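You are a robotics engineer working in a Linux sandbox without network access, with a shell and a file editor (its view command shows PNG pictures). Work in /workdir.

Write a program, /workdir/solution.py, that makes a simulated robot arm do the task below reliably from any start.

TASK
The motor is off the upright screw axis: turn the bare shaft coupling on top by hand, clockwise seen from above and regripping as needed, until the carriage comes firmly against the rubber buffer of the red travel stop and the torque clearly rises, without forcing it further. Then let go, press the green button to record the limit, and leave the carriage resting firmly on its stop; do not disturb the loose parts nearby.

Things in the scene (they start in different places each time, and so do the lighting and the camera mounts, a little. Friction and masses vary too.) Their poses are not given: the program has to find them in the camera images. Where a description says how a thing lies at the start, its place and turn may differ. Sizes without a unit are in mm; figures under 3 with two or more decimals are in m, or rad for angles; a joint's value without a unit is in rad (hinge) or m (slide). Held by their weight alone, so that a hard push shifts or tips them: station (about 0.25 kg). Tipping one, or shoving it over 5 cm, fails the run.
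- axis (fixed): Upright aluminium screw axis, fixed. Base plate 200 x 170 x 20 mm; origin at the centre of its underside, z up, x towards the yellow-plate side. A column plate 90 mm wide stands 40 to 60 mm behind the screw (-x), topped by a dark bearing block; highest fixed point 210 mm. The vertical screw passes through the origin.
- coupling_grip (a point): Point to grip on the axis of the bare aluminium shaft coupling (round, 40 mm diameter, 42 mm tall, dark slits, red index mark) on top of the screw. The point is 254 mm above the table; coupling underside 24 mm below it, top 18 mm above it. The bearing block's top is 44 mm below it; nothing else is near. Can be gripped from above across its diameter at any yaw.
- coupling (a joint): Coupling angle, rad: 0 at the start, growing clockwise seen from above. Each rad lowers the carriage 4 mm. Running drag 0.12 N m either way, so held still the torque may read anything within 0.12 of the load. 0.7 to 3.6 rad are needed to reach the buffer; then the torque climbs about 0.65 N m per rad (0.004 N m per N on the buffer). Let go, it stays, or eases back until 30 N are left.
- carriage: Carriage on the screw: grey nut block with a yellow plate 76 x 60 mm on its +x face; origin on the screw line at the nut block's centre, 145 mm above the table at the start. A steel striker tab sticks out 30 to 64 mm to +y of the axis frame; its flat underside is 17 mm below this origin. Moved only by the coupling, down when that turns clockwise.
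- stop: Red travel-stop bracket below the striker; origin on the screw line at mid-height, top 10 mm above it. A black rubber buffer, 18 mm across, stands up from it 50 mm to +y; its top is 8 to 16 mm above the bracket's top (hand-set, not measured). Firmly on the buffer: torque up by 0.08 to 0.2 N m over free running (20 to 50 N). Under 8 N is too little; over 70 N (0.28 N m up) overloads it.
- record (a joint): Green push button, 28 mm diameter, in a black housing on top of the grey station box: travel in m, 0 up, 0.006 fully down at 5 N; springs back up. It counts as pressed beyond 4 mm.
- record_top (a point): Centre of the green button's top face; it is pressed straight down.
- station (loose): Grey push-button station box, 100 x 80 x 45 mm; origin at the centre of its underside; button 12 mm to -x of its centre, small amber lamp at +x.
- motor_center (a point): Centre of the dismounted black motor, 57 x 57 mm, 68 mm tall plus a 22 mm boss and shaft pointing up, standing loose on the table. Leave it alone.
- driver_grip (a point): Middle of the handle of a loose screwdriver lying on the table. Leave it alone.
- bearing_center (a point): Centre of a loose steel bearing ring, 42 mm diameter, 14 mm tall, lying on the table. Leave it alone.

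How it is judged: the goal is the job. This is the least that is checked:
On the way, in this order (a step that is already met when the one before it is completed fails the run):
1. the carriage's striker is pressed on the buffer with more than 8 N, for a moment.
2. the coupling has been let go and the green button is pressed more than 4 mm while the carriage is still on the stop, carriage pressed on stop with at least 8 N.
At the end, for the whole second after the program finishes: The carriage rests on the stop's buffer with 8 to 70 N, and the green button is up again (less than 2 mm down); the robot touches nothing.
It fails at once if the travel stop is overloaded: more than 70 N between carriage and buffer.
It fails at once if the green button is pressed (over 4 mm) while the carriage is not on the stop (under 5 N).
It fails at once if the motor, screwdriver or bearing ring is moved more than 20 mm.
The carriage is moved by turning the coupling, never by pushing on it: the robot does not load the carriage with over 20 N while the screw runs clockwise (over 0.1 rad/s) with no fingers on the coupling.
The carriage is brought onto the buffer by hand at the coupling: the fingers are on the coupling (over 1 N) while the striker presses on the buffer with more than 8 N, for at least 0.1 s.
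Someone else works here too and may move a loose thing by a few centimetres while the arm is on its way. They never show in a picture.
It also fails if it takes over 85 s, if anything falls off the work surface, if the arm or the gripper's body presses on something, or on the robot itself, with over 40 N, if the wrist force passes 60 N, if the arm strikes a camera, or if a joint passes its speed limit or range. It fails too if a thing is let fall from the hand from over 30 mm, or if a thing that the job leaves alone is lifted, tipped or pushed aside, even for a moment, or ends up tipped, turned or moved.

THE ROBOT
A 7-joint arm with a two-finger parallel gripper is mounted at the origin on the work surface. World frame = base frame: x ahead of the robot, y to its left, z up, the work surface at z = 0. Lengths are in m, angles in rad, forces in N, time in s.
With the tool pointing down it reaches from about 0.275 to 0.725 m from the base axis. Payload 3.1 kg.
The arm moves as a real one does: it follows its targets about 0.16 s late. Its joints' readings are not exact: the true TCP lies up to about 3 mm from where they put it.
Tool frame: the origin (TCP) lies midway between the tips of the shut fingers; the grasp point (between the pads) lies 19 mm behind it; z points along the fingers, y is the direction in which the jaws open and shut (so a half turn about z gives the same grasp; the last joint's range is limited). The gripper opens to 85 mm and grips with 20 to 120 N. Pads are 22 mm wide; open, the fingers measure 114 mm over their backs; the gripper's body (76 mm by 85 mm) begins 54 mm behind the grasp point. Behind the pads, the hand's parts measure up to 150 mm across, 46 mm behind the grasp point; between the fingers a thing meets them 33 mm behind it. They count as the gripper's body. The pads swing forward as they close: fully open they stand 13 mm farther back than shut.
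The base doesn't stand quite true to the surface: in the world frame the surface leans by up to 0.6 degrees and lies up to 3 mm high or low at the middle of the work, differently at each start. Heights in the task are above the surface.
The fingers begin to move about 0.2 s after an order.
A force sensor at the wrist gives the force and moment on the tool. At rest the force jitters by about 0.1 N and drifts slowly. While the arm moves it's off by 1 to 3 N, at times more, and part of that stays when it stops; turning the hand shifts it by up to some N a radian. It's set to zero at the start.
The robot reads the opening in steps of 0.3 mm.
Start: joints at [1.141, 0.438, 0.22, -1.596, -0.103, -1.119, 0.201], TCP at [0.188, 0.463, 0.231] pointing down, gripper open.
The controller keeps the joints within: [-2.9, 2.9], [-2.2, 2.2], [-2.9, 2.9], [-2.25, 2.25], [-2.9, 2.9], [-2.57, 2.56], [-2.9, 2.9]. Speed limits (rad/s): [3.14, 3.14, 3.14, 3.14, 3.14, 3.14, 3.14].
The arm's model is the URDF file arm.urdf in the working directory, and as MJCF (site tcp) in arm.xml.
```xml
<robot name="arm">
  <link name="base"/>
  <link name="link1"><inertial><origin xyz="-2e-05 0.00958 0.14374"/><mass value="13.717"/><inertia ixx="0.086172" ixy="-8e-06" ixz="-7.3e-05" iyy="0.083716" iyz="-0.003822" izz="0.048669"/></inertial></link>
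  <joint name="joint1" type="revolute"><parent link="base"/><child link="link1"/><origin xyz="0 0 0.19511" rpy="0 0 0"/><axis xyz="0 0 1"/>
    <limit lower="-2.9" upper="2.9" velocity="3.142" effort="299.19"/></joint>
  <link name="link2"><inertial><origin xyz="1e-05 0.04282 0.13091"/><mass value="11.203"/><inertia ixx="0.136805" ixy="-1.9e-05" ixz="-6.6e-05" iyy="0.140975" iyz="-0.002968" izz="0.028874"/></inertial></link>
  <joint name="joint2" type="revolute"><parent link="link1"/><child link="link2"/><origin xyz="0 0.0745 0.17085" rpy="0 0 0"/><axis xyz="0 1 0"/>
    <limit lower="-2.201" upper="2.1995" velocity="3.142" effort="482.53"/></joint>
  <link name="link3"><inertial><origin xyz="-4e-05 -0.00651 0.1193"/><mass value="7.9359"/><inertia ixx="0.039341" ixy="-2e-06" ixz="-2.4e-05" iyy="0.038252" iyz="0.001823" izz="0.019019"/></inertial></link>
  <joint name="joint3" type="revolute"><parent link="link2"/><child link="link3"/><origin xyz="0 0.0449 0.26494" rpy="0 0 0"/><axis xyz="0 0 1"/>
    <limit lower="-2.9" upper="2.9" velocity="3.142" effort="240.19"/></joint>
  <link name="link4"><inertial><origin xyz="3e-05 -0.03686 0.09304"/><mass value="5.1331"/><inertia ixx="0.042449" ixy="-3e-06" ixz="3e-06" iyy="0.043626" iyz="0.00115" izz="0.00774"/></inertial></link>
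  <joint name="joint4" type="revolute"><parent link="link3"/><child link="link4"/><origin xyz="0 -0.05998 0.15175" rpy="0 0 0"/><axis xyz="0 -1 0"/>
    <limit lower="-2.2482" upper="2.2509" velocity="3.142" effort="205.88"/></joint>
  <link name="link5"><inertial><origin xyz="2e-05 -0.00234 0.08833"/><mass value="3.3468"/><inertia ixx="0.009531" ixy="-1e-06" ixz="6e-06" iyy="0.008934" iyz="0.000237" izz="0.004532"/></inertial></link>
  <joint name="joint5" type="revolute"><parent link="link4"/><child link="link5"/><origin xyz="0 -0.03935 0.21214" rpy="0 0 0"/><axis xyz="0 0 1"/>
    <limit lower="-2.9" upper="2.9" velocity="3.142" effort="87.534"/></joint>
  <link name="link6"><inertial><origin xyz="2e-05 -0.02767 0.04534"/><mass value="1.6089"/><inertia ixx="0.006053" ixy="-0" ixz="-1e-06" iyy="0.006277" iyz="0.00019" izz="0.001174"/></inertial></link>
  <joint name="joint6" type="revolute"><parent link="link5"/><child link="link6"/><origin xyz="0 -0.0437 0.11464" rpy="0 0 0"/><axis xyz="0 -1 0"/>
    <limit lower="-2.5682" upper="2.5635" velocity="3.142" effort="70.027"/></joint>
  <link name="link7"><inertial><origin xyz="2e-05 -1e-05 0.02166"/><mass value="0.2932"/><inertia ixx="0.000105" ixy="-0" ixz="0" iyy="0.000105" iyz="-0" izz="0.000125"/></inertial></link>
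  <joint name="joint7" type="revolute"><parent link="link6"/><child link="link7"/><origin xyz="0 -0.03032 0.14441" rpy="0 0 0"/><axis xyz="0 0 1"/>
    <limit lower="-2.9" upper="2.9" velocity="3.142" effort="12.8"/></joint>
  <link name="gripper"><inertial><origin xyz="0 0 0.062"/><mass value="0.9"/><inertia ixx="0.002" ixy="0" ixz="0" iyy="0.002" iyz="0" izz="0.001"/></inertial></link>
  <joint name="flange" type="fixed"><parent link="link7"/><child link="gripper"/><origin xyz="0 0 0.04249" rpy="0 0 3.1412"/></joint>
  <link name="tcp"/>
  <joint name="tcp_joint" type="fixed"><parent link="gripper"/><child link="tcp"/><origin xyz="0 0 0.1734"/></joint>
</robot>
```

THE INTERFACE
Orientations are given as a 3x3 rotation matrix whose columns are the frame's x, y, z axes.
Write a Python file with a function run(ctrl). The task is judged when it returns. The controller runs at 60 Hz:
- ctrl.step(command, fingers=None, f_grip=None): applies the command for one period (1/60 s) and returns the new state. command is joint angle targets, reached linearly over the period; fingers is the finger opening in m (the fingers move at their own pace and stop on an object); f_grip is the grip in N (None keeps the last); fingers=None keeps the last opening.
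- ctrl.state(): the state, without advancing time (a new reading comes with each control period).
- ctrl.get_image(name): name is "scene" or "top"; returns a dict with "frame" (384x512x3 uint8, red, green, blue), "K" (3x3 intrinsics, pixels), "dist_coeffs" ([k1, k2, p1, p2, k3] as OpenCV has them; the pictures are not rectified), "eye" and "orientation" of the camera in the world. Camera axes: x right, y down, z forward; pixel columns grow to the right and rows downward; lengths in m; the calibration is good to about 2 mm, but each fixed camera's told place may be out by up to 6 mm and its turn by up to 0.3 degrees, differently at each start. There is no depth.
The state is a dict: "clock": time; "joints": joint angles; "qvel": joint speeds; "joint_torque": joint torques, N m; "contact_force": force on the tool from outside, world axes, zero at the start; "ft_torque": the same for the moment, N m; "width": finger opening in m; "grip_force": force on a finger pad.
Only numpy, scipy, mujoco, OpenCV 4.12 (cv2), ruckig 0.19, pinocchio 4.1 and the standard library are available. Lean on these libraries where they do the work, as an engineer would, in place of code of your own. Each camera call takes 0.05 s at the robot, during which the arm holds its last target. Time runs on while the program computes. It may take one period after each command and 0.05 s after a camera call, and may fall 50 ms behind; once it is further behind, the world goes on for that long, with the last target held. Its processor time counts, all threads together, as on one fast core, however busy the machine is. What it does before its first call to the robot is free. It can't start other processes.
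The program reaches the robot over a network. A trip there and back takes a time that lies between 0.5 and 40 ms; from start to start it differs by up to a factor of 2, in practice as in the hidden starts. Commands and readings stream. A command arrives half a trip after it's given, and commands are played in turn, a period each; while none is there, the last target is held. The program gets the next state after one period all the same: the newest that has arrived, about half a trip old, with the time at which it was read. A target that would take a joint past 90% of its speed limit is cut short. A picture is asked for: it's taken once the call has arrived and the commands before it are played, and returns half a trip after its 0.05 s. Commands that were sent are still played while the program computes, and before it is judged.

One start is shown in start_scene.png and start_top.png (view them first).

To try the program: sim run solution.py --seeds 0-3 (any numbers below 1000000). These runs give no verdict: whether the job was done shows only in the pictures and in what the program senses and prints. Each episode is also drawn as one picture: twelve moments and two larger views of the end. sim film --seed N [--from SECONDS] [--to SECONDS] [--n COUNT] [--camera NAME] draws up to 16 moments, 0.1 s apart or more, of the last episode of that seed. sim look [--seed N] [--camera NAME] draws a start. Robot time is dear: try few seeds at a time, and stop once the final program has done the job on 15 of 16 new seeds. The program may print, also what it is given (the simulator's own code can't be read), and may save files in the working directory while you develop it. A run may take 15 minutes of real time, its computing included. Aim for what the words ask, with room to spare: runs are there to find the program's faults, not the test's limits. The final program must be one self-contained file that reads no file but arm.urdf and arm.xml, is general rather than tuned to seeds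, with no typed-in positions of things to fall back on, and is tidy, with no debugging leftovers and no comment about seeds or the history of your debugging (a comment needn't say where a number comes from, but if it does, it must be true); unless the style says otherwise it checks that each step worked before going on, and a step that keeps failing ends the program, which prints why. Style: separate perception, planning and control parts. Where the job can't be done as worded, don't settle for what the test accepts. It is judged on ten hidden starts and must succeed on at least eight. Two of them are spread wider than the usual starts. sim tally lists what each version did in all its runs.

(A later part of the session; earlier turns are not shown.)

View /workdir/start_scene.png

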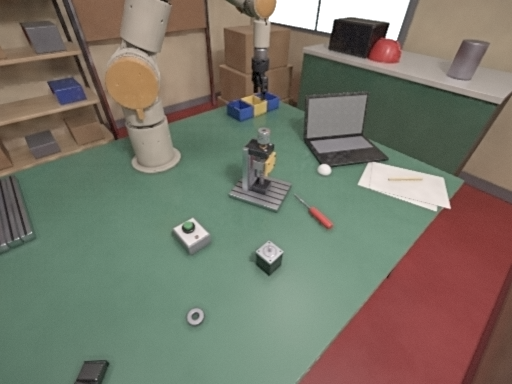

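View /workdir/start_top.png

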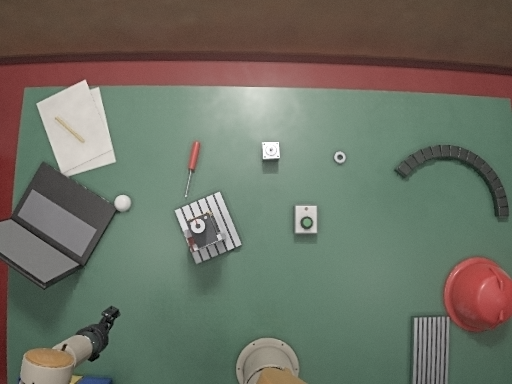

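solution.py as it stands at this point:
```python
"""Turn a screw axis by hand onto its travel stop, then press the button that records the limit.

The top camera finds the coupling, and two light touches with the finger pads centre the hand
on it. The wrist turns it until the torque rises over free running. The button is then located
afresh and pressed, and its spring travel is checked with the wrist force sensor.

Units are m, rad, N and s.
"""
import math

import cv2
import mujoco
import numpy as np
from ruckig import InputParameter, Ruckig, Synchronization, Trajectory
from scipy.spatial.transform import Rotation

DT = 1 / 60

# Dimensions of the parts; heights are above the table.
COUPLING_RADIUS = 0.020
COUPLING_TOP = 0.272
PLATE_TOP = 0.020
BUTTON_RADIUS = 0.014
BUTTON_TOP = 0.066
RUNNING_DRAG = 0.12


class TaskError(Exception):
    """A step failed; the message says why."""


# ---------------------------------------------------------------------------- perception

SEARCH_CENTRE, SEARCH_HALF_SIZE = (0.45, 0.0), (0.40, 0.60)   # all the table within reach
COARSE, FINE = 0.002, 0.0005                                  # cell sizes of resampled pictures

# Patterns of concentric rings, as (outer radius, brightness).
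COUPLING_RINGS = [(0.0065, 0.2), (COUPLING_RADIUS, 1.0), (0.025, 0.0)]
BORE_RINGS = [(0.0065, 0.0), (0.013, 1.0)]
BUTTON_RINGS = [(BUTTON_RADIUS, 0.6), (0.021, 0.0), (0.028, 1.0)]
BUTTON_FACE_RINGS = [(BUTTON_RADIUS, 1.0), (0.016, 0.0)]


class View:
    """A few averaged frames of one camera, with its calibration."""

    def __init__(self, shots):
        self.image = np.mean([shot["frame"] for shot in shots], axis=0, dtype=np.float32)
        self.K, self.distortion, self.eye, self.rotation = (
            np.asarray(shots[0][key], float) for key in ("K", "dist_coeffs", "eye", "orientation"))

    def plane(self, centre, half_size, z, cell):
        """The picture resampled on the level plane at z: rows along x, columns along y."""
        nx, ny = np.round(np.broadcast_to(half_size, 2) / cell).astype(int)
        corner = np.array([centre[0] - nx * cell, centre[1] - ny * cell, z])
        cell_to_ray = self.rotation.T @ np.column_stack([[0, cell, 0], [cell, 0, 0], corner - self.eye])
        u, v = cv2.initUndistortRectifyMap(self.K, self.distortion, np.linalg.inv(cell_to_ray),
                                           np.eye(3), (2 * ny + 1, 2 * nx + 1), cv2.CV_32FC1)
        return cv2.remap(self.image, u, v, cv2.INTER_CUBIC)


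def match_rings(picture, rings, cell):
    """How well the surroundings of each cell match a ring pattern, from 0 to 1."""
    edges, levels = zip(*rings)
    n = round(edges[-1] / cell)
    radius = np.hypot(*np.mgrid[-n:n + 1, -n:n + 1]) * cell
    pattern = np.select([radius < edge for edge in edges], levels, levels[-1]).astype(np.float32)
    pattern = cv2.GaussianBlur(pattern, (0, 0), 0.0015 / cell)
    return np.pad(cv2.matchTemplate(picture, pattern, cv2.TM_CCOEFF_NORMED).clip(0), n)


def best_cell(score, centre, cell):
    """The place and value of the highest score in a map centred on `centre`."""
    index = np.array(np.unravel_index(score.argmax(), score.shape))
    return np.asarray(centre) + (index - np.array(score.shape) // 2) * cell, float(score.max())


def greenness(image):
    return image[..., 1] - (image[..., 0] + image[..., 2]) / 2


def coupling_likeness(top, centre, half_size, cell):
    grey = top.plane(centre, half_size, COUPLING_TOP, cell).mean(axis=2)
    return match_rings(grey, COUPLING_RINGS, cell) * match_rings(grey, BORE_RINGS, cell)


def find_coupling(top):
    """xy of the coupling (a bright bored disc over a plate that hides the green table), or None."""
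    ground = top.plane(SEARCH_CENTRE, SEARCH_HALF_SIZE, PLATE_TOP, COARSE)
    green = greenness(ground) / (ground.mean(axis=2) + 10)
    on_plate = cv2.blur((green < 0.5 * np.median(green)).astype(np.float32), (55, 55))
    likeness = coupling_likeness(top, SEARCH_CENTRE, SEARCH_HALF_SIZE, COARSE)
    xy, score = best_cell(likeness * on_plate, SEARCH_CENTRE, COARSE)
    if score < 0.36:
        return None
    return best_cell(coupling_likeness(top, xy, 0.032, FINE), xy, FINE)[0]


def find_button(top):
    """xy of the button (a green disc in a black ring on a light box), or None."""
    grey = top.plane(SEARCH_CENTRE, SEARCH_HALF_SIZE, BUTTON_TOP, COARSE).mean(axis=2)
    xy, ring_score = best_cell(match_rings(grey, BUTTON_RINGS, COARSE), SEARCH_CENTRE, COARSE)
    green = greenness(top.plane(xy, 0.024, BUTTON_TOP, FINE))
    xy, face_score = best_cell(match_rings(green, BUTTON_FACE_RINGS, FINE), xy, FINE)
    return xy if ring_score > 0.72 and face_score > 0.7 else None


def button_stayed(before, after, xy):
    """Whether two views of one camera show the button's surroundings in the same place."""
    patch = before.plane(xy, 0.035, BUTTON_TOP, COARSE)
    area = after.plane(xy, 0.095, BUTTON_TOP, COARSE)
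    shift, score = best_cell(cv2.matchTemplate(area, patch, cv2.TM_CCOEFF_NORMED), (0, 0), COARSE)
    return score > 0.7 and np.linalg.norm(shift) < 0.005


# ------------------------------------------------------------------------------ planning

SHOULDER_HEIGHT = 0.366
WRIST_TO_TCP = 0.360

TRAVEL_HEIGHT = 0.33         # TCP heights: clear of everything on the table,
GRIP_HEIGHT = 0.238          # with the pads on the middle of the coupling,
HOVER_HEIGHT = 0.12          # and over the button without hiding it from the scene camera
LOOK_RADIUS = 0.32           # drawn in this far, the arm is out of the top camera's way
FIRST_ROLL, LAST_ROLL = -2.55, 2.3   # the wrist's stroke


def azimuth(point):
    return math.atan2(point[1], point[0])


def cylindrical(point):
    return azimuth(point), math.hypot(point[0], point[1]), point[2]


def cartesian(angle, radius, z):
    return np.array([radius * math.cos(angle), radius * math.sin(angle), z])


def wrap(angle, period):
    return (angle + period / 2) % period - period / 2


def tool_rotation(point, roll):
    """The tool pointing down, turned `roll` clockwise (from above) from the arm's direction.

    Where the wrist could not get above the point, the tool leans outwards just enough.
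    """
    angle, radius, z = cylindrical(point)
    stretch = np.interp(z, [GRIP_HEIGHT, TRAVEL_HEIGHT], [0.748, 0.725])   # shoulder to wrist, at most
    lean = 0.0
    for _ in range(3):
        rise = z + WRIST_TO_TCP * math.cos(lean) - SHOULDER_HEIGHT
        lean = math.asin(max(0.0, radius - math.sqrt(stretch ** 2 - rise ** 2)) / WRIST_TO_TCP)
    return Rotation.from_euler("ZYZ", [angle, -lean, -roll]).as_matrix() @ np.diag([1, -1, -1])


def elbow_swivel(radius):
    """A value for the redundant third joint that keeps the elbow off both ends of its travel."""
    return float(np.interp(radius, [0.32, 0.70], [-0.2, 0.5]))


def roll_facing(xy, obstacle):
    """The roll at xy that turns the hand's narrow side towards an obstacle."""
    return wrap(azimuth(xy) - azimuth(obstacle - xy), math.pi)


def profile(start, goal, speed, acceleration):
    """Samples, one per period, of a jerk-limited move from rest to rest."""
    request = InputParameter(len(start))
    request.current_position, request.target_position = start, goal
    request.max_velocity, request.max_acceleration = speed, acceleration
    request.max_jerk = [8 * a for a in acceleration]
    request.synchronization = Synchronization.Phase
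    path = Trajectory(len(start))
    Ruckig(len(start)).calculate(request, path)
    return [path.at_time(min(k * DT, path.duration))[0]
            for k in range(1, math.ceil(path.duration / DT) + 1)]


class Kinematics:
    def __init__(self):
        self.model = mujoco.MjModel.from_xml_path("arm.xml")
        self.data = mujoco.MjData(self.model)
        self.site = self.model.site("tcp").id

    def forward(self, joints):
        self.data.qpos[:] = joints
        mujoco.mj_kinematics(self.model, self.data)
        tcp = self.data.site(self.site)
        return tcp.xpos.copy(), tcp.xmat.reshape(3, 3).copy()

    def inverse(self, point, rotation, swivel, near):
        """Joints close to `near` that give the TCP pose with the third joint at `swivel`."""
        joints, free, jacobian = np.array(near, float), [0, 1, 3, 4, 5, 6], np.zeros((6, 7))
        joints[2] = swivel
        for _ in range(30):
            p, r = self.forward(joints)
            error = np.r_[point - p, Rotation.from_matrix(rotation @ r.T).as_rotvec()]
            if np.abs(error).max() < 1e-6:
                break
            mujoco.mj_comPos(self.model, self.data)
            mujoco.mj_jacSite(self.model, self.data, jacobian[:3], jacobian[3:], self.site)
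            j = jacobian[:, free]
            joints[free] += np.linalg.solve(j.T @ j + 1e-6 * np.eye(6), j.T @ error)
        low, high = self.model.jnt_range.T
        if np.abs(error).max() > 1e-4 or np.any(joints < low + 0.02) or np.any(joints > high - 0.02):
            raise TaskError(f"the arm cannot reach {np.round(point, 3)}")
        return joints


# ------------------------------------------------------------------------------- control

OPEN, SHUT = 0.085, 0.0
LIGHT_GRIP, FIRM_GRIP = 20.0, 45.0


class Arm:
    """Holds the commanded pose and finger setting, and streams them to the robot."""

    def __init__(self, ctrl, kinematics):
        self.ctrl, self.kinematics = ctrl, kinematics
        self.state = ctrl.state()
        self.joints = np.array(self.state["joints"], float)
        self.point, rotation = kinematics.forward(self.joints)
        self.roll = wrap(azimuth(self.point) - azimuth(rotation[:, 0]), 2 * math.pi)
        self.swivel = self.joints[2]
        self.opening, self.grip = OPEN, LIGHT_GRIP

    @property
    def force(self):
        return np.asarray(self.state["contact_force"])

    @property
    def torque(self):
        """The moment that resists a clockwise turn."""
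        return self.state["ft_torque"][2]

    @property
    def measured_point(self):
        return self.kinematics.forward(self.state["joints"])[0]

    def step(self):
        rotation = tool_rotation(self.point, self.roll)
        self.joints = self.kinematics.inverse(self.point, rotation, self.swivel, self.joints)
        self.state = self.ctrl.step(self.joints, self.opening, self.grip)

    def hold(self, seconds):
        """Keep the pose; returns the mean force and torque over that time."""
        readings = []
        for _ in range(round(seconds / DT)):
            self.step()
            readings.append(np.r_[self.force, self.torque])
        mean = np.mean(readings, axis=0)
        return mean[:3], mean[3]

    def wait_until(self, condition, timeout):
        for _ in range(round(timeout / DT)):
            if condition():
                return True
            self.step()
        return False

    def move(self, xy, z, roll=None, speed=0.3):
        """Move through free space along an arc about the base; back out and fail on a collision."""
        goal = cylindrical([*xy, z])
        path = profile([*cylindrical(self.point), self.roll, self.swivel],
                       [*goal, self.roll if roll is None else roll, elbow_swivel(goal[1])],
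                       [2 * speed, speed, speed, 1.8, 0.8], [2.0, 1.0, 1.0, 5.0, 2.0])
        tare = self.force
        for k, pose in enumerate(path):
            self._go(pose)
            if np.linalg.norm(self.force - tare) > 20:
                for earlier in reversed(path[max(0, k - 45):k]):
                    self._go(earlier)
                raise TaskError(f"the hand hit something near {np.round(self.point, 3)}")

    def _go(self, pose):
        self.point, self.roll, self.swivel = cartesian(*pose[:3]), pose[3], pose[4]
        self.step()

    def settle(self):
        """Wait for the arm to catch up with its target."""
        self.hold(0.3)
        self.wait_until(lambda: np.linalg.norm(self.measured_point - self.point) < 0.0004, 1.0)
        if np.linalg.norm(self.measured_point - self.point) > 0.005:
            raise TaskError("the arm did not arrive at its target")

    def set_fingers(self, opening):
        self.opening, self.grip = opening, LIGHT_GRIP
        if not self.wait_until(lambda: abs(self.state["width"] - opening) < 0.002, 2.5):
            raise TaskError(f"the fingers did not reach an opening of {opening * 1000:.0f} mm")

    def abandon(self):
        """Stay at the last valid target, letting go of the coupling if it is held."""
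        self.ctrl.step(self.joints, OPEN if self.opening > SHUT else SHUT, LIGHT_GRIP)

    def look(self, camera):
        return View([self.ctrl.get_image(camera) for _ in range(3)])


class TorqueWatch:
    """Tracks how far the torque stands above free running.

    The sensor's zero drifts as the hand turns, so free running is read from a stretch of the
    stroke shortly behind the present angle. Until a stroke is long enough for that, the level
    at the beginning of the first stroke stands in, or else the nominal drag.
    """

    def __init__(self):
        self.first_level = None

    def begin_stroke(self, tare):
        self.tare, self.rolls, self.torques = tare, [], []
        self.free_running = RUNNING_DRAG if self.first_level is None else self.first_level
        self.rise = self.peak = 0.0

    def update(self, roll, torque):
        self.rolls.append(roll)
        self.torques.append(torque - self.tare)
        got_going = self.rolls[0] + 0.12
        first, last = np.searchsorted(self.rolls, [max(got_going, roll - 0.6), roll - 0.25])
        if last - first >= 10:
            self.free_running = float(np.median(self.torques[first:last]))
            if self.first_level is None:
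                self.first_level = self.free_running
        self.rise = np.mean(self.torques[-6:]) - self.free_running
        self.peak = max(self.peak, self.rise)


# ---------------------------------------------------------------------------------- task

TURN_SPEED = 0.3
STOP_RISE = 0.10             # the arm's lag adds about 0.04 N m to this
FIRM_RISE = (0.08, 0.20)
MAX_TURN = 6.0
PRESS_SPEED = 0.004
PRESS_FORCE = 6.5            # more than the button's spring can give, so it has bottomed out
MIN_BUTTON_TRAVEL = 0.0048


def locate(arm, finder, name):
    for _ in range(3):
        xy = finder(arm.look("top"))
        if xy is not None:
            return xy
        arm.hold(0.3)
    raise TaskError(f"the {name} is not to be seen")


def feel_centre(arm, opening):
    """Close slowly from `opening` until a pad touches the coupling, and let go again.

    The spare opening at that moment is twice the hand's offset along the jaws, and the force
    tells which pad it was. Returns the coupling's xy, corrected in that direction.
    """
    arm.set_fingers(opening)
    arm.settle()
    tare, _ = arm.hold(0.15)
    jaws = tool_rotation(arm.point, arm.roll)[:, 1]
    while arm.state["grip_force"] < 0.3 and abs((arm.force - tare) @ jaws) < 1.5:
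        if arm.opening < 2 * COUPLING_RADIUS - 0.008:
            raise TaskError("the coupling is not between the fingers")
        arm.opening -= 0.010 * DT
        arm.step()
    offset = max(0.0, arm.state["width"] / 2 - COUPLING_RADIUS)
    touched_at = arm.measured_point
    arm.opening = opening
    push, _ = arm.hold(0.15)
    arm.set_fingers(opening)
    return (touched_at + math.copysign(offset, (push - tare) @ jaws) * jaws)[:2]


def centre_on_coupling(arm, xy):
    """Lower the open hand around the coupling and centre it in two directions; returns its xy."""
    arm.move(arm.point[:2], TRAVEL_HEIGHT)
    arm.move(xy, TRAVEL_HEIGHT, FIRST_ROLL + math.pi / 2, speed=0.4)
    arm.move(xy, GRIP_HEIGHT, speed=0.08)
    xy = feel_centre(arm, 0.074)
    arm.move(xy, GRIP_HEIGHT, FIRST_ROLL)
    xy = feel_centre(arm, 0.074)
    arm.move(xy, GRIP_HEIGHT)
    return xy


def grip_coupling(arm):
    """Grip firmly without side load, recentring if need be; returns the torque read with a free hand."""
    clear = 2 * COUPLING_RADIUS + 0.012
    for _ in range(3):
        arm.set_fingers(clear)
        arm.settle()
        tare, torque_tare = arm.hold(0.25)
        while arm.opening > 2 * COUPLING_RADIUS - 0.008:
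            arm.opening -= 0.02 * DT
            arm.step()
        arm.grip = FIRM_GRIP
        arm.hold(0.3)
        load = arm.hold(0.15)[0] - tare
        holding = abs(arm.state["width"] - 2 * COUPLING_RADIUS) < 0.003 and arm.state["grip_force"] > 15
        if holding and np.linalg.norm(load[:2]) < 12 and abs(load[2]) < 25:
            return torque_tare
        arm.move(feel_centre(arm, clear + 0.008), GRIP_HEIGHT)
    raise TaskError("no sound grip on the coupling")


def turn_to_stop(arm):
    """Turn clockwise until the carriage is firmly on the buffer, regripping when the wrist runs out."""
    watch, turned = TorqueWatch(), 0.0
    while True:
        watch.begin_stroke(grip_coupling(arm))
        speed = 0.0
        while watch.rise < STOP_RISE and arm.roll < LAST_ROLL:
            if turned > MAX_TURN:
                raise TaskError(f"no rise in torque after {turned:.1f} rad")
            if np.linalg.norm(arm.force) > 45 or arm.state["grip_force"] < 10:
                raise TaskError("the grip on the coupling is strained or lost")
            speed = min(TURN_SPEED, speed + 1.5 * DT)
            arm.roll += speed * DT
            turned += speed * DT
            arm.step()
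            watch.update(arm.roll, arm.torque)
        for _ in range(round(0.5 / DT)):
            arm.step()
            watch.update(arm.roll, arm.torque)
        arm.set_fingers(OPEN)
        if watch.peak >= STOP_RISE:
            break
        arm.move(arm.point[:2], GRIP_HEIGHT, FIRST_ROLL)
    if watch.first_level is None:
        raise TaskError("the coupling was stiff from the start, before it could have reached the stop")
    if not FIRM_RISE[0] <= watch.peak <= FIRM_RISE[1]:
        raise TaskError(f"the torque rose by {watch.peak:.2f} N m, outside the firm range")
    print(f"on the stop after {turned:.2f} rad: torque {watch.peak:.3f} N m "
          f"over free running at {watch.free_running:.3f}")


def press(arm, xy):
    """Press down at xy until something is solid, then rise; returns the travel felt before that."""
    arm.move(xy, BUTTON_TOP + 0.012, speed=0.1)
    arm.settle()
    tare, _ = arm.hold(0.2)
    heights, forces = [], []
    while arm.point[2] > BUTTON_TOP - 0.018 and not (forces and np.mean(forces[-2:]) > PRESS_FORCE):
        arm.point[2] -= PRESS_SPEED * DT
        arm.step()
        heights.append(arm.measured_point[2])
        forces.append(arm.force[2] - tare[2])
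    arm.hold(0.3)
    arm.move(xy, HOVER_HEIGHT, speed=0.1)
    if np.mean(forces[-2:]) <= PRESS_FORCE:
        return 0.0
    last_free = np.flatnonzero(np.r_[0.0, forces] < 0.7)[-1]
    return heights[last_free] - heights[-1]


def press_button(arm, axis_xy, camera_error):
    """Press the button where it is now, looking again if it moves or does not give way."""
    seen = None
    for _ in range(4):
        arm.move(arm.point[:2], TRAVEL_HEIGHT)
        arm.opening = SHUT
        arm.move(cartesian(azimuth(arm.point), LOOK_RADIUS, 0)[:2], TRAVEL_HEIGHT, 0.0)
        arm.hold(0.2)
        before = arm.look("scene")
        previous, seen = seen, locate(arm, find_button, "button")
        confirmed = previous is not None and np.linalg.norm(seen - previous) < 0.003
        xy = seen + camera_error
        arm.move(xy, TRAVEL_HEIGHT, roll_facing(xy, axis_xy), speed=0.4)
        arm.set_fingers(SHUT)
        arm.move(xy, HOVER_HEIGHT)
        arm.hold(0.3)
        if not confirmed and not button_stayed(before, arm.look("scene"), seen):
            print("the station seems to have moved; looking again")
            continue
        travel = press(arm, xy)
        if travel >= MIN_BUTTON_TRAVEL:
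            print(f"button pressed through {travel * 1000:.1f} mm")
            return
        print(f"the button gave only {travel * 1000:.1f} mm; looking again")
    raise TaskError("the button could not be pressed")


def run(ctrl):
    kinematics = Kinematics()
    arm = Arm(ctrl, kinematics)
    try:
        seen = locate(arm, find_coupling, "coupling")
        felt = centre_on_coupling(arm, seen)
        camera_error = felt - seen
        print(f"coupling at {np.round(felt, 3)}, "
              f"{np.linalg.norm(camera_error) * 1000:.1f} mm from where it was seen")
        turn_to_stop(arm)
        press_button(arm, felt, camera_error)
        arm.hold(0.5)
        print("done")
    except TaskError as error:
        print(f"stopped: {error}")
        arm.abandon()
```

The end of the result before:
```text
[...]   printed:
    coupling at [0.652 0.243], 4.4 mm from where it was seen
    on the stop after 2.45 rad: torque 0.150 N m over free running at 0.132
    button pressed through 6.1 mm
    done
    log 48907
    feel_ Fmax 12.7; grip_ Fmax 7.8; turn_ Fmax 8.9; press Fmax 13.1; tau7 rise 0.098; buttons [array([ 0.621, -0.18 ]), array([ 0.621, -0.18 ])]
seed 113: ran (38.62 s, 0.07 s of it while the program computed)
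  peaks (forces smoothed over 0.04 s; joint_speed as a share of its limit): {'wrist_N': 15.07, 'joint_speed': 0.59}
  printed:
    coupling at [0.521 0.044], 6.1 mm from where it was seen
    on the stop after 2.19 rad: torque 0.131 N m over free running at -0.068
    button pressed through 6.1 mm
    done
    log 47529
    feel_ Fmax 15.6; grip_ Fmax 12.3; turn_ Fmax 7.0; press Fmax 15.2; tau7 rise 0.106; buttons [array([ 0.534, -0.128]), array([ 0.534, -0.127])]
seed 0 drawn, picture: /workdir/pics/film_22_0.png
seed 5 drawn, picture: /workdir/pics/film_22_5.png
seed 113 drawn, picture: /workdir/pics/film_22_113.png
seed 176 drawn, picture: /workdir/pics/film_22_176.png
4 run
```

```bash
cd /workdir; python3 pl.py 47529 0 99 pics/a.png; cat > tq.py <<'E'
import pickle,glob,numpy as np,cv2,sys,os
fs=sorted(glob.glob('data/log_?????.pkl'),key=os.path.getmtime)[-int(sys.argv[1]):]
tiles=[]
for f in fs:
    L=[l for l in pickle.load(open(f,'rb')) if l['tag']=='turn_']
    im=np.full((260,450,3),255,'u1')
    if L:
        q=np.array([l['joints'][6] for l in L]);m=np.array([l['ft_torque'][2] for l in L]);t=np.array([l['joint_torque'][6] for l in L])
        for v in(-.2,-.1,0,.1,.2,.3): cv2.line(im,(0,int(160-v*500)),(450,int(160-v*500)),(220,)*3)
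        for y,c in((m,(0,0,220)),(t,(220,0,0))): cv2.polylines(im,[np.c_[10+(q-q[0])*105,160-(y-np.median(y[35:55]))*500].astype('i4')],False,c)
    cv2.putText(im,f[9:14],(5,15),0,.5,(0,0,0));tiles.append(im)
while len(tiles)%4: tiles.append(tiles[0]*0)
cv2.imwrite('pics/b.png',np.vstack([np.hstack(tiles[i:i+4]) for i in range(0,len(tiles),4)]))
E
python3 tq.py 8
```

View /workdir/pics/a.png

View /workdir/pics/b.png

View /workdir/pics/film_22_113.png

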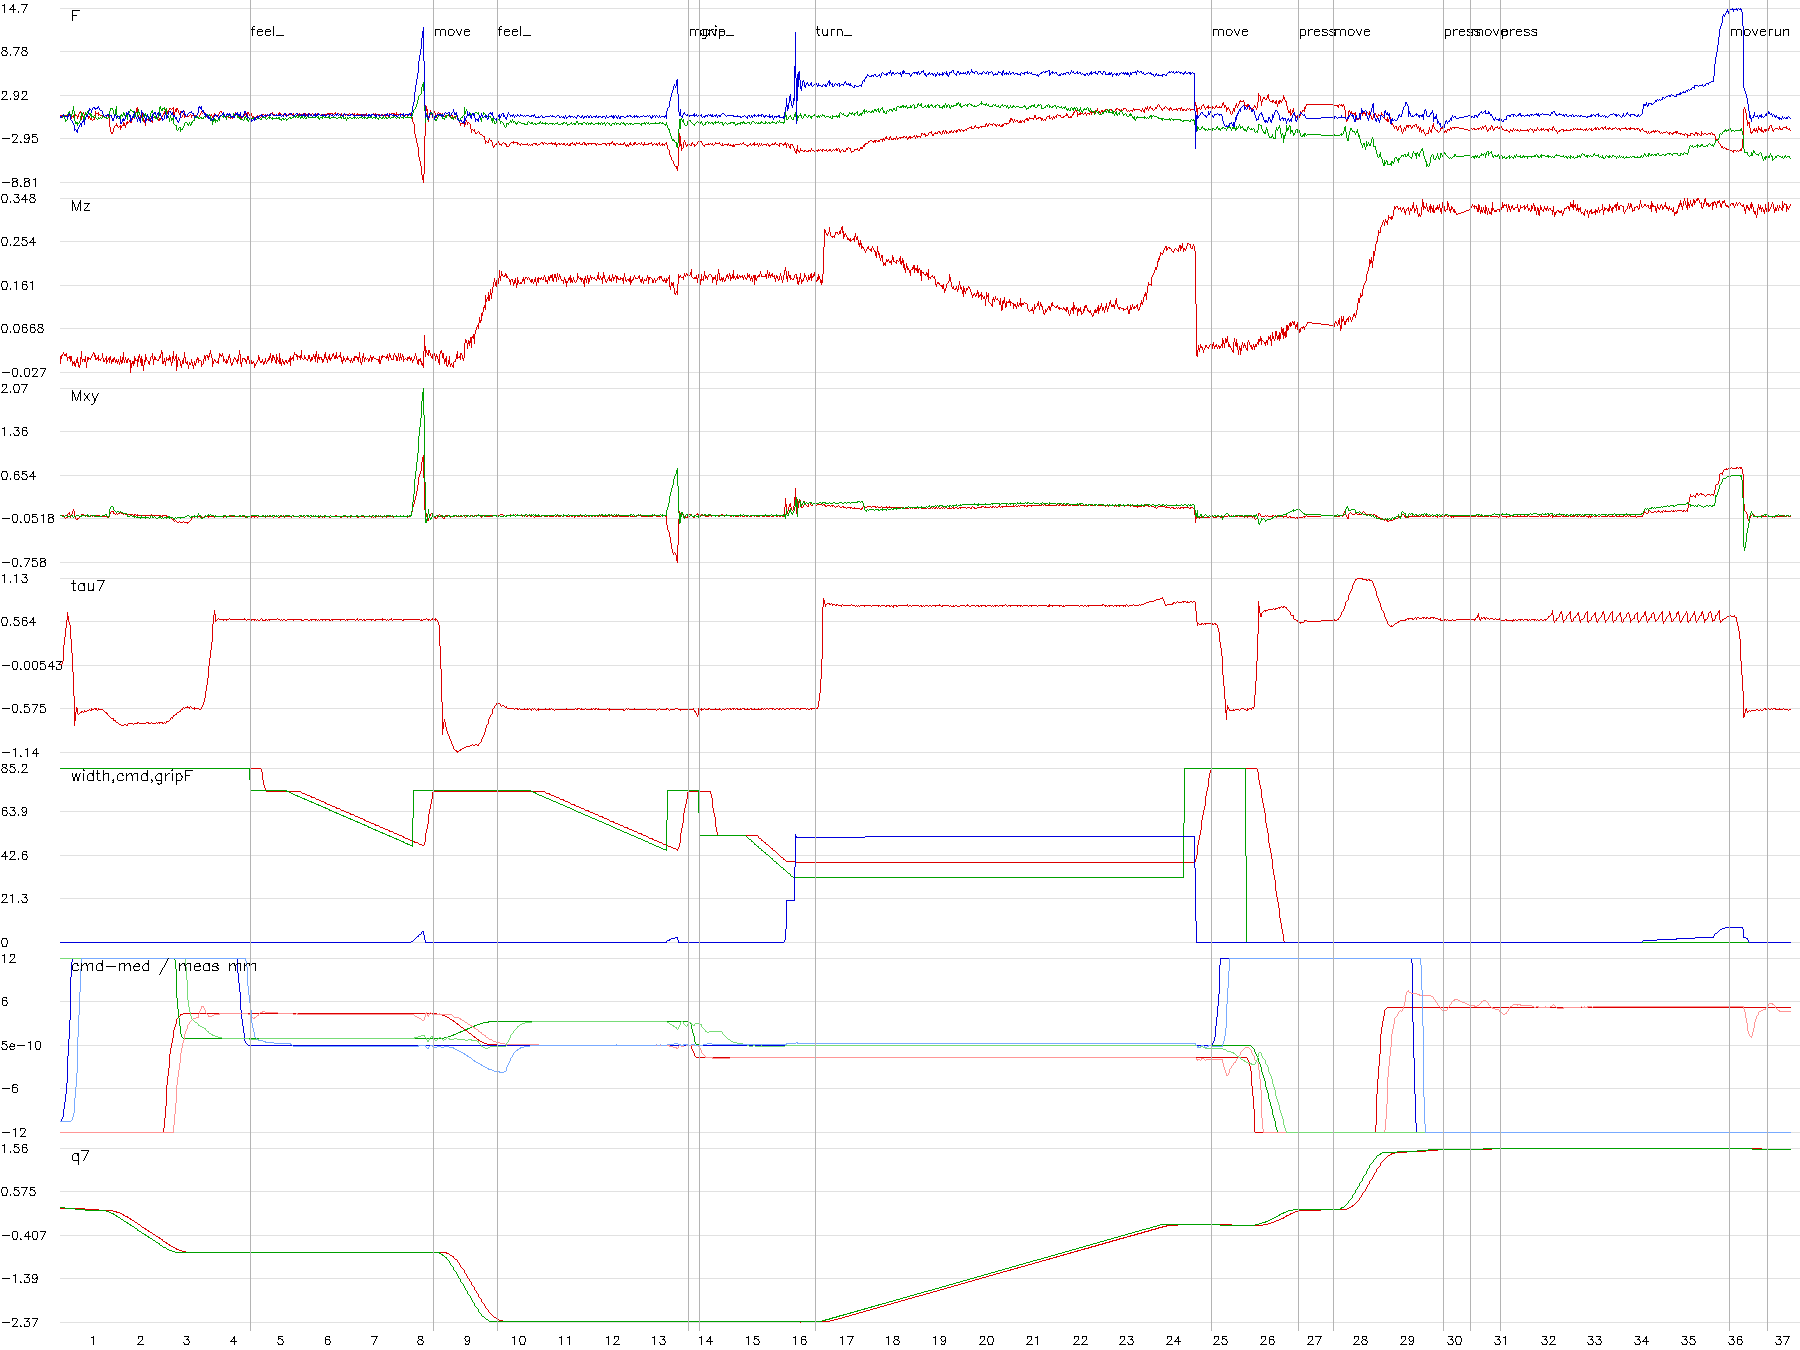

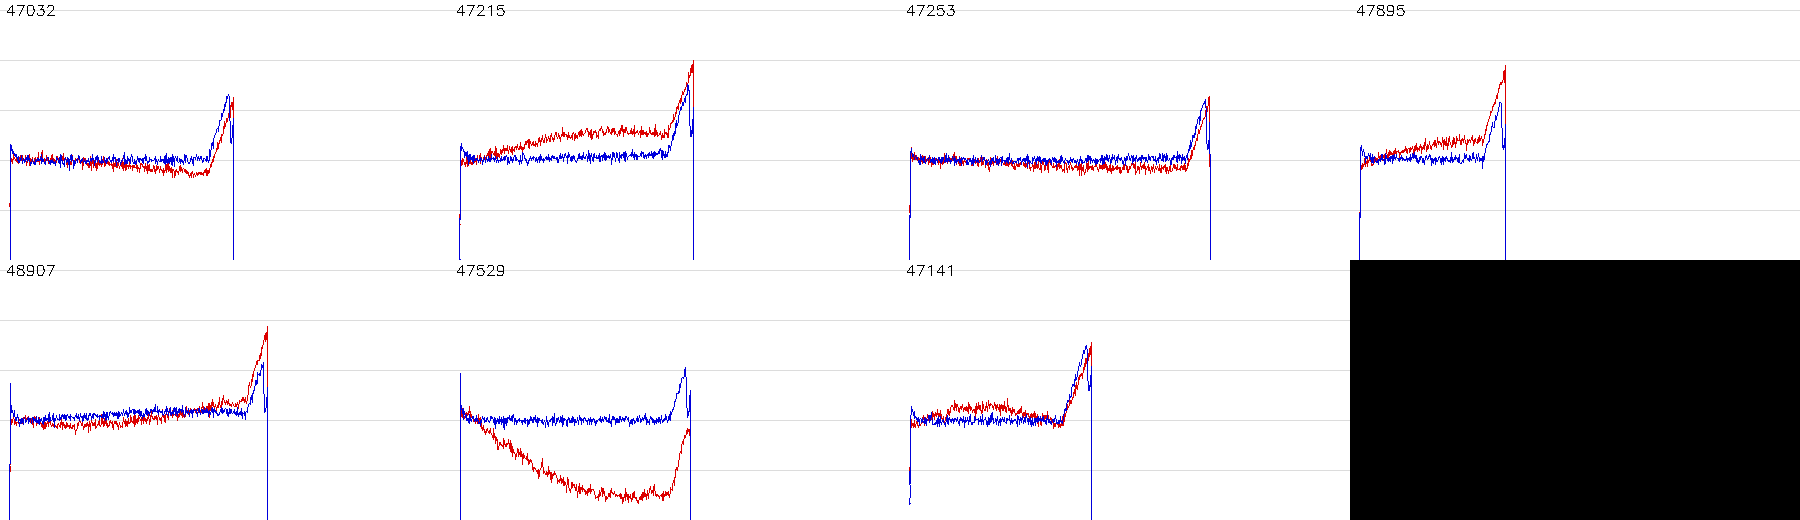

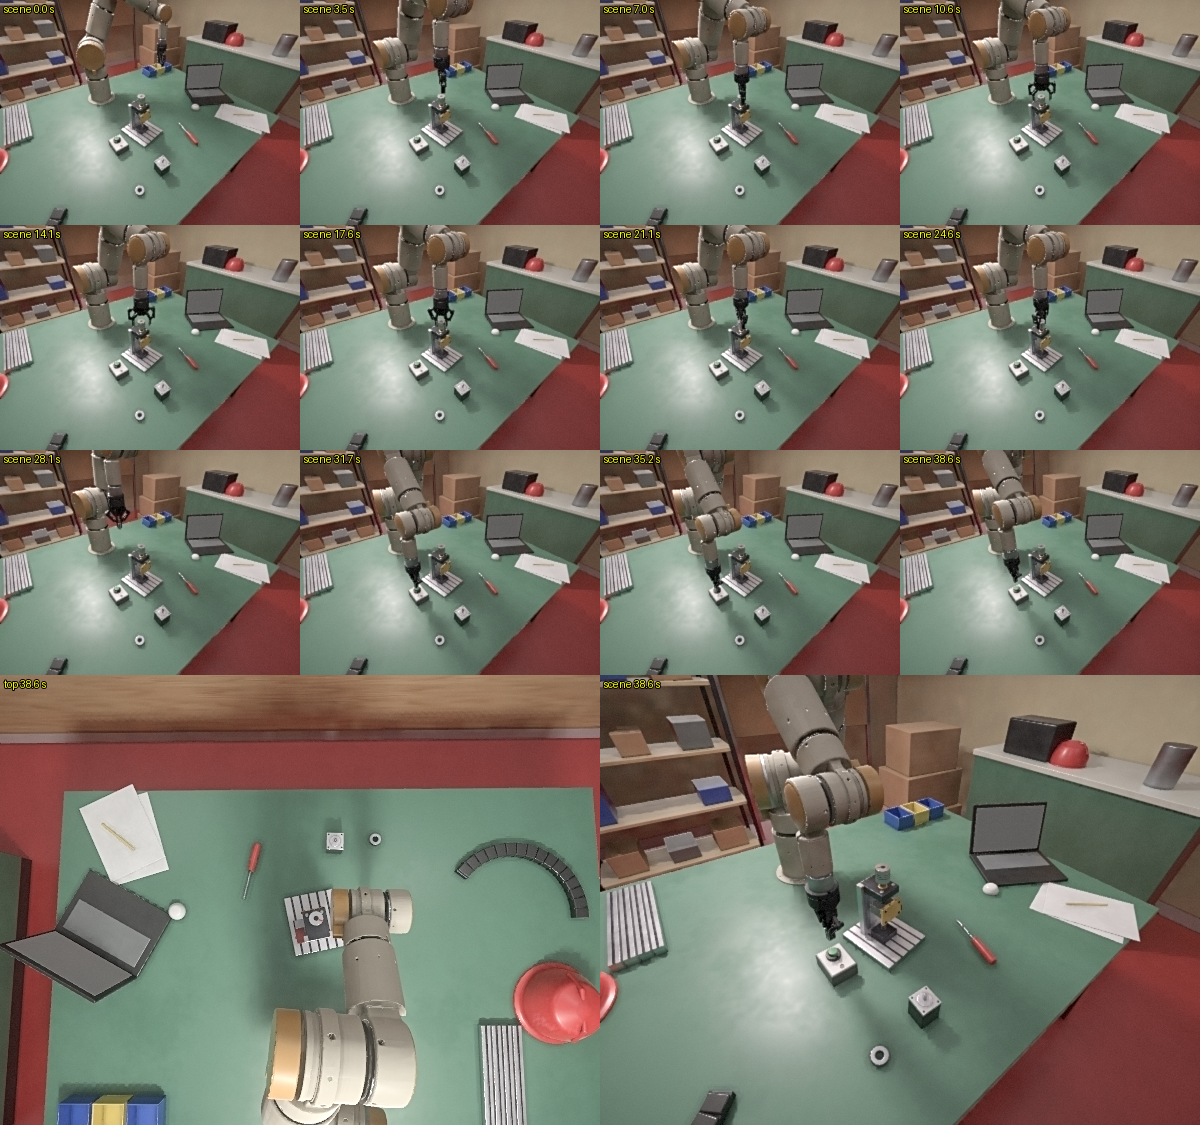

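```bash
cd /workdir; python3 - <<'E'
s=open('solution.py').read()
def rep(a,b):
    global s
    assert s.count(a)==1,a
    s=s.replace(a,b)
a=s.index("class TorqueWatch");b=s.index("# ---------------------------------------------------------------------------------- task")
s=s[:a]+'''class TorqueWatch:
    """Tracks how far the torque stands above free running during a stroke at steady speed.

    The last joint's drive torque is level while the screw runs free, so it times the stop. The
    wrist sensor, whose zero drifts as the hand turns, gives a second opinion afterwards. Free
    running is read shortly behind the present angle; until a stroke is long enough for that,
    the beginning of the first stroke stands in.
    """

    RUN_UP = 0.12

    def __init__(self):
        self.first_drive = self.first_wrist = None

    def begin_stroke(self, wrist_tare):
        self.wrist_tare = wrist_tare
        self.rolls, self.drive, self.wrist = [], [], []
        self.free_drive = self.first_drive
        self.rise = self.peak = 0.0

    def update(self, roll, drive, wrist):
        self.rolls.append(roll)
        self.drive.append(drive)
        self.wrist.append(wrist - self.wrist_tare)
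        free = self._free_stretch()
        if free.stop - free.start >= 10:
            self.free_drive = np.median(self.drive[free])
            if self.first_drive is None:
                self.first_drive, self.first_wrist = self.free_drive, np.median(self.wrist[free])
        if self.free_drive is None:
            if np.mean(self.wrist[-6:]) > RUNNING_DRAG + FIRM_RISE[1]:
                raise TaskError("the coupling is stiff before it can have reached the stop")
        elif roll > self.rolls[0] + self.RUN_UP:
            self.rise = np.mean(self.drive[-6:]) - self.free_drive
            self.peak = max(self.peak, self.rise)

    def wrist_rise(self):
        """The wrist sensor's last readings less its free-running trend."""
        free, expected = self._free_stretch(), self.first_wrist
        if free.stop - free.start >= 40:
            expected = np.polyval(np.polyfit(self.rolls[free], self.wrist[free], 1), self.rolls[-1])
        return np.mean(self.wrist[-12:]) - expected

    def _free_stretch(self):
        start = max(self.rolls[0] + self.RUN_UP, self.rolls[-1] - 0.65)
        return slice(*np.searchsorted(self.rolls, [start, self.rolls[-1] - 0.27]))


'''+s[b:]
rep('''    def torque(self):
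        """The moment that resists a clockwise turn."""
        return self.state["ft_torque"][2]
''','''    def wrist_torque(self):
        """The moment that resists a clockwise turn."""
        return self.state["ft_torque"][2]

    @property
    def drive_torque(self):
        """What the last joint puts into a clockwise turn, its own friction included."""
        return self.state["joint_torque"][6]
''')
rep("self.force, self.torque]","self.force, self.wrist_torque]")
rep("returns the mean force and torque","returns the mean force and wrist torque")
s=s.replace("arm.roll, arm.torque)","arm.roll, arm.drive_torque, arm.wrist_torque)")
a=s.index("def turn_to_stop");b=s.index("def press(")
s=s[:a]+'''def turn_stroke(arm, watch):
    """Grip, turn clockwise until the torque rises or the wrist runs out, and let go."""
    watch.begin_stroke(grip_coupling(arm))
    speed = 0.0
    while watch.rise < STOP_RISE and arm.roll < LAST_ROLL:
        if np.linalg.norm(arm.force) > 45 or arm.state["grip_force"] < 10:
            raise TaskError("the grip on the coupling is strained or lost")
        speed = min(TURN_SPEED, speed + 1.5 * DT)
        arm.roll += speed * DT
        arm.step()
        watch.update(arm.roll, arm.drive_torque, arm.wrist_torque)
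    for _ in range(round(0.5 / DT)):
        arm.step()
        watch.update(arm.roll, arm.drive_torque, arm.wrist_torque)
    arm.set_fingers(OPEN)


def turn_to_stop(arm):
    """Turn until both torque readings show the carriage firmly on the buffer, regripping as needed."""
    watch, turned = TorqueWatch(), 0.0
    for _ in range(MAX_STROKES):
        arm.move(arm.point[:2], GRIP_HEIGHT, FIRST_ROLL)
        turn_stroke(arm, watch)
        turned += arm.roll - FIRST_ROLL
        wrist_rise = watch.wrist_rise()
        print(f"turned {turned:.2f} rad; torque over free running {watch.peak:.3f} N m at the joint, "
              f"{wrist_rise:.3f} N m at the wrist")
        if watch.peak >= STOP_RISE and wrist_rise >= FIRM_RISE[0]:
            if min(watch.peak, wrist_rise) > FIRM_RISE[1]:
                raise TaskError("the carriage was pressed too hard on the stop")
            return
    raise TaskError("the torque never showed the carriage firmly on the stop")


'''+s[b:]
rep("FIRM_RISE = (0.08, 0.20)\nMAX_TURN = 6.0\n","MAX_STROKES = 3\n")
rep("RUNNING_DRAG = 0.12\n","\n# Torques at the coupling: free running, and the rise over it when firmly on the buffer.\nRUNNING_DRAG = 0.12\nFIRM_RISE = (0.08, 0.20)\n")
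rep("roll_facing(xy, axis_xy), speed=0.4)","roll_facing(xy, axis_xy))")
a=s.index("    heights, forces = [], []");b=s.index("def press_button")
s=s[:a]+'''    idle_pad, touch_height, solid = arm.state["grip_force"], arm.measured_point[2], False
    while not solid and arm.point[2] > BUTTON_TOP - 0.018:
        arm.point[2] -= PRESS_SPEED * DT
        arm.step()
        if arm.state["grip_force"] < idle_pad + 0.3:
            touch_height = arm.measured_point[2]
        solid = arm.force[2] - tare[2] > PRESS_FORCE
    arm.hold(0.3)
    travel = touch_height - arm.measured_point[2] if solid else 0.0
    arm.move(xy, HOVER_HEIGHT, speed=0.1)
    return travel


'''+s[b:]
rep("MIN_BUTTON_TRAVEL = 0.0048","MIN_BUTTON_TRAVEL = 0.005")
rep("is checked with the wrist force sensor","is checked by touch")
open('solution.py','w').write(s)
E
sed -i "s/'turn_' and l\['qvel'\]/'turn_' and l['qvel']/" wrap.txt
cat solution.py wrap.txt > dev.py
cat > inj.txt <<'E'
LAST_ROLL=-1.45
_fb=find_button;_n=[0]
def find_button(top):
    _n[0]+=1
    return _fb(top)+(np.array([.018,.012]) if _n[0]==1 else 0)
E
cat solution.py inj.txt wrap.txt > dev2.py; sim run dev2.py --seeds 113,2; sim run dev.py --seeds 4,6,7,8
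```

```text
seed 113: ran (43.76 s, 0.09 s of it while the program computed)
  peaks (forces smoothed over 0.04 s; joint_speed as a share of its limit): {'wrist_N': 13.7, 'joint_speed': 0.57}
  printed:
    coupling at [0.521 0.044], 6.1 mm from where it was seen
    turned 1.10 rad; torque over free running 0.004 N m at the joint, 0.008 N m at the wrist
    turned 2.20 rad; torque over free running 0.102 N m at the joint, 0.126 N m at the wrist
    button pressed through 6.8 mm
    done
    log 47529
    feel_ Fmax 15.6; grip_ Fmax 12.6; turn_ Fmax 7.8; press Fmax 11.5; tau7 rise 0.108; buttons [array([ 0.534, -0.128]), array([ 0.534, -0.127])]
seed 2: ran (44.91 s, 0.07 s of it while the program computed)
  peaks (forces smoothed over 0.04 s; joint_speed as a share of its limit): {'wrist_N': 14.0, 'joint_speed': 0.57}
  printed:
    coupling at [0.528 0.223], 7.4 mm from where it was seen
    turned 1.10 rad; torque over free running 0.007 N m at the joint, -0.003 N m at the wrist
    turned 2.10 rad; torque over free running 0.107 N m at the joint, 0.129 N m at the wrist
    button pressed through 6.9 mm
    done
    log 47032
    feel_ Fmax 16.1; grip_ Fmax 8.5; turn_ Fmax 7.4; press Fmax 12.2; tau7 rise 0.113; buttons [array([ 0.511, -0.101]), array([ 0.511, -0.101])]
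seed 2 drawn, picture: /workdir/pics/film_24_2.png
seed 113 drawn, picture: /workdir/pics/film_24_113.png
2 run
seed 4: ran (37.14 s, 0.06 s of it while the program computed)
  peaks (forces smoothed over 0.04 s; joint_speed as a share of its limit): {'wrist_N': 15.11, 'joint_speed': 0.58}
  printed:
    coupling at [0.489 0.168], 2.7 mm from where it was seen
    turned 1.51 rad; torque over free running 0.110 N m at the joint, 0.134 N m at the wrist
    button pressed through 6.3 mm
    done
    log 47006
    feel_ Fmax 7.0; grip_ Fmax 12.0; turn_ Fmax 10.2; press Fmax 16.0; tau7 rise 0.121; buttons [array([ 0.505, -0.078]), array([ 0.505, -0.078])]
seed 6: ran (43.28 s, 0.06 s of it while the program computed)
  peaks (forces smoothed over 0.04 s; joint_speed as a share of its limit): {'wrist_N': 13.79, 'joint_speed': 0.58}
  printed:
    coupling at [0.501 0.166], 2.8 mm from where it was seen
    turned 3.52 rad; torque over free running 0.107 N m at the joint, 0.142 N m at the wrist
    button pressed through 6.3 mm
    done
    log 50771
    feel_ Fmax 7.2; grip_ Fmax 13.4; turn_ Fmax 11.9; press Fmax 15.7; tau7 rise 0.114; buttons [array([ 0.526, -0.076]), array([ 0.526, -0.076])]
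seed 7: ran (41.76 s, 0.1 s of it while the program computed)
  peaks (forces smoothed over 0.04 s; joint_speed as a share of its limit): {'wrist_N': 14.15, 'joint_speed': 0.57}
  printed:
    coupling at [ 0.481 -0.043], 3.4 mm from where it was seen
    turned 2.78 rad; torque over free running 0.114 N m at the joint, 0.128 N m at the wrist
    button pressed through 6.2 mm
    done
    log 45190
    feel_ Fmax 10.2; grip_ Fmax 13.4; turn_ Fmax 12.5; press Fmax 14.1; tau7 rise 0.125; buttons [array([0.512, 0.194]), array([0.512, 0.194])]
seed 8: ran (42.3 s, 0.08 s of it while the program computed)
  peaks (forces smoothed over 0.04 s; joint_speed as a share of its limit): {'wrist_N': 13.24, 'joint_speed': 0.57}
  printed:
    coupling at [0.467 0.238], 4.1 mm from where it was seen
    turned 2.88 rad; torque over free running 0.111 N m at the joint, 0.146 N m at the wrist
    button pressed through 6.2 mm
    done
    log 49775
    feel_ Fmax 12.6; grip_ Fmax 13.4; turn_ Fmax 10.1; press Fmax 17.6; tau7 rise 0.115; buttons [array([ 0.562, -0.254]), array([ 0.562, -0.254])]
seed 4 drawn, picture: /workdir/pics/film_28_4.png
seed 6 drawn, picture: /workdir/pics/film_28_6.png
seed 7 drawn, picture: /workdir/pics/film_28_7.png
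seed 8 drawn, picture: /workdir/pics/film_28_8.png
4 run
```

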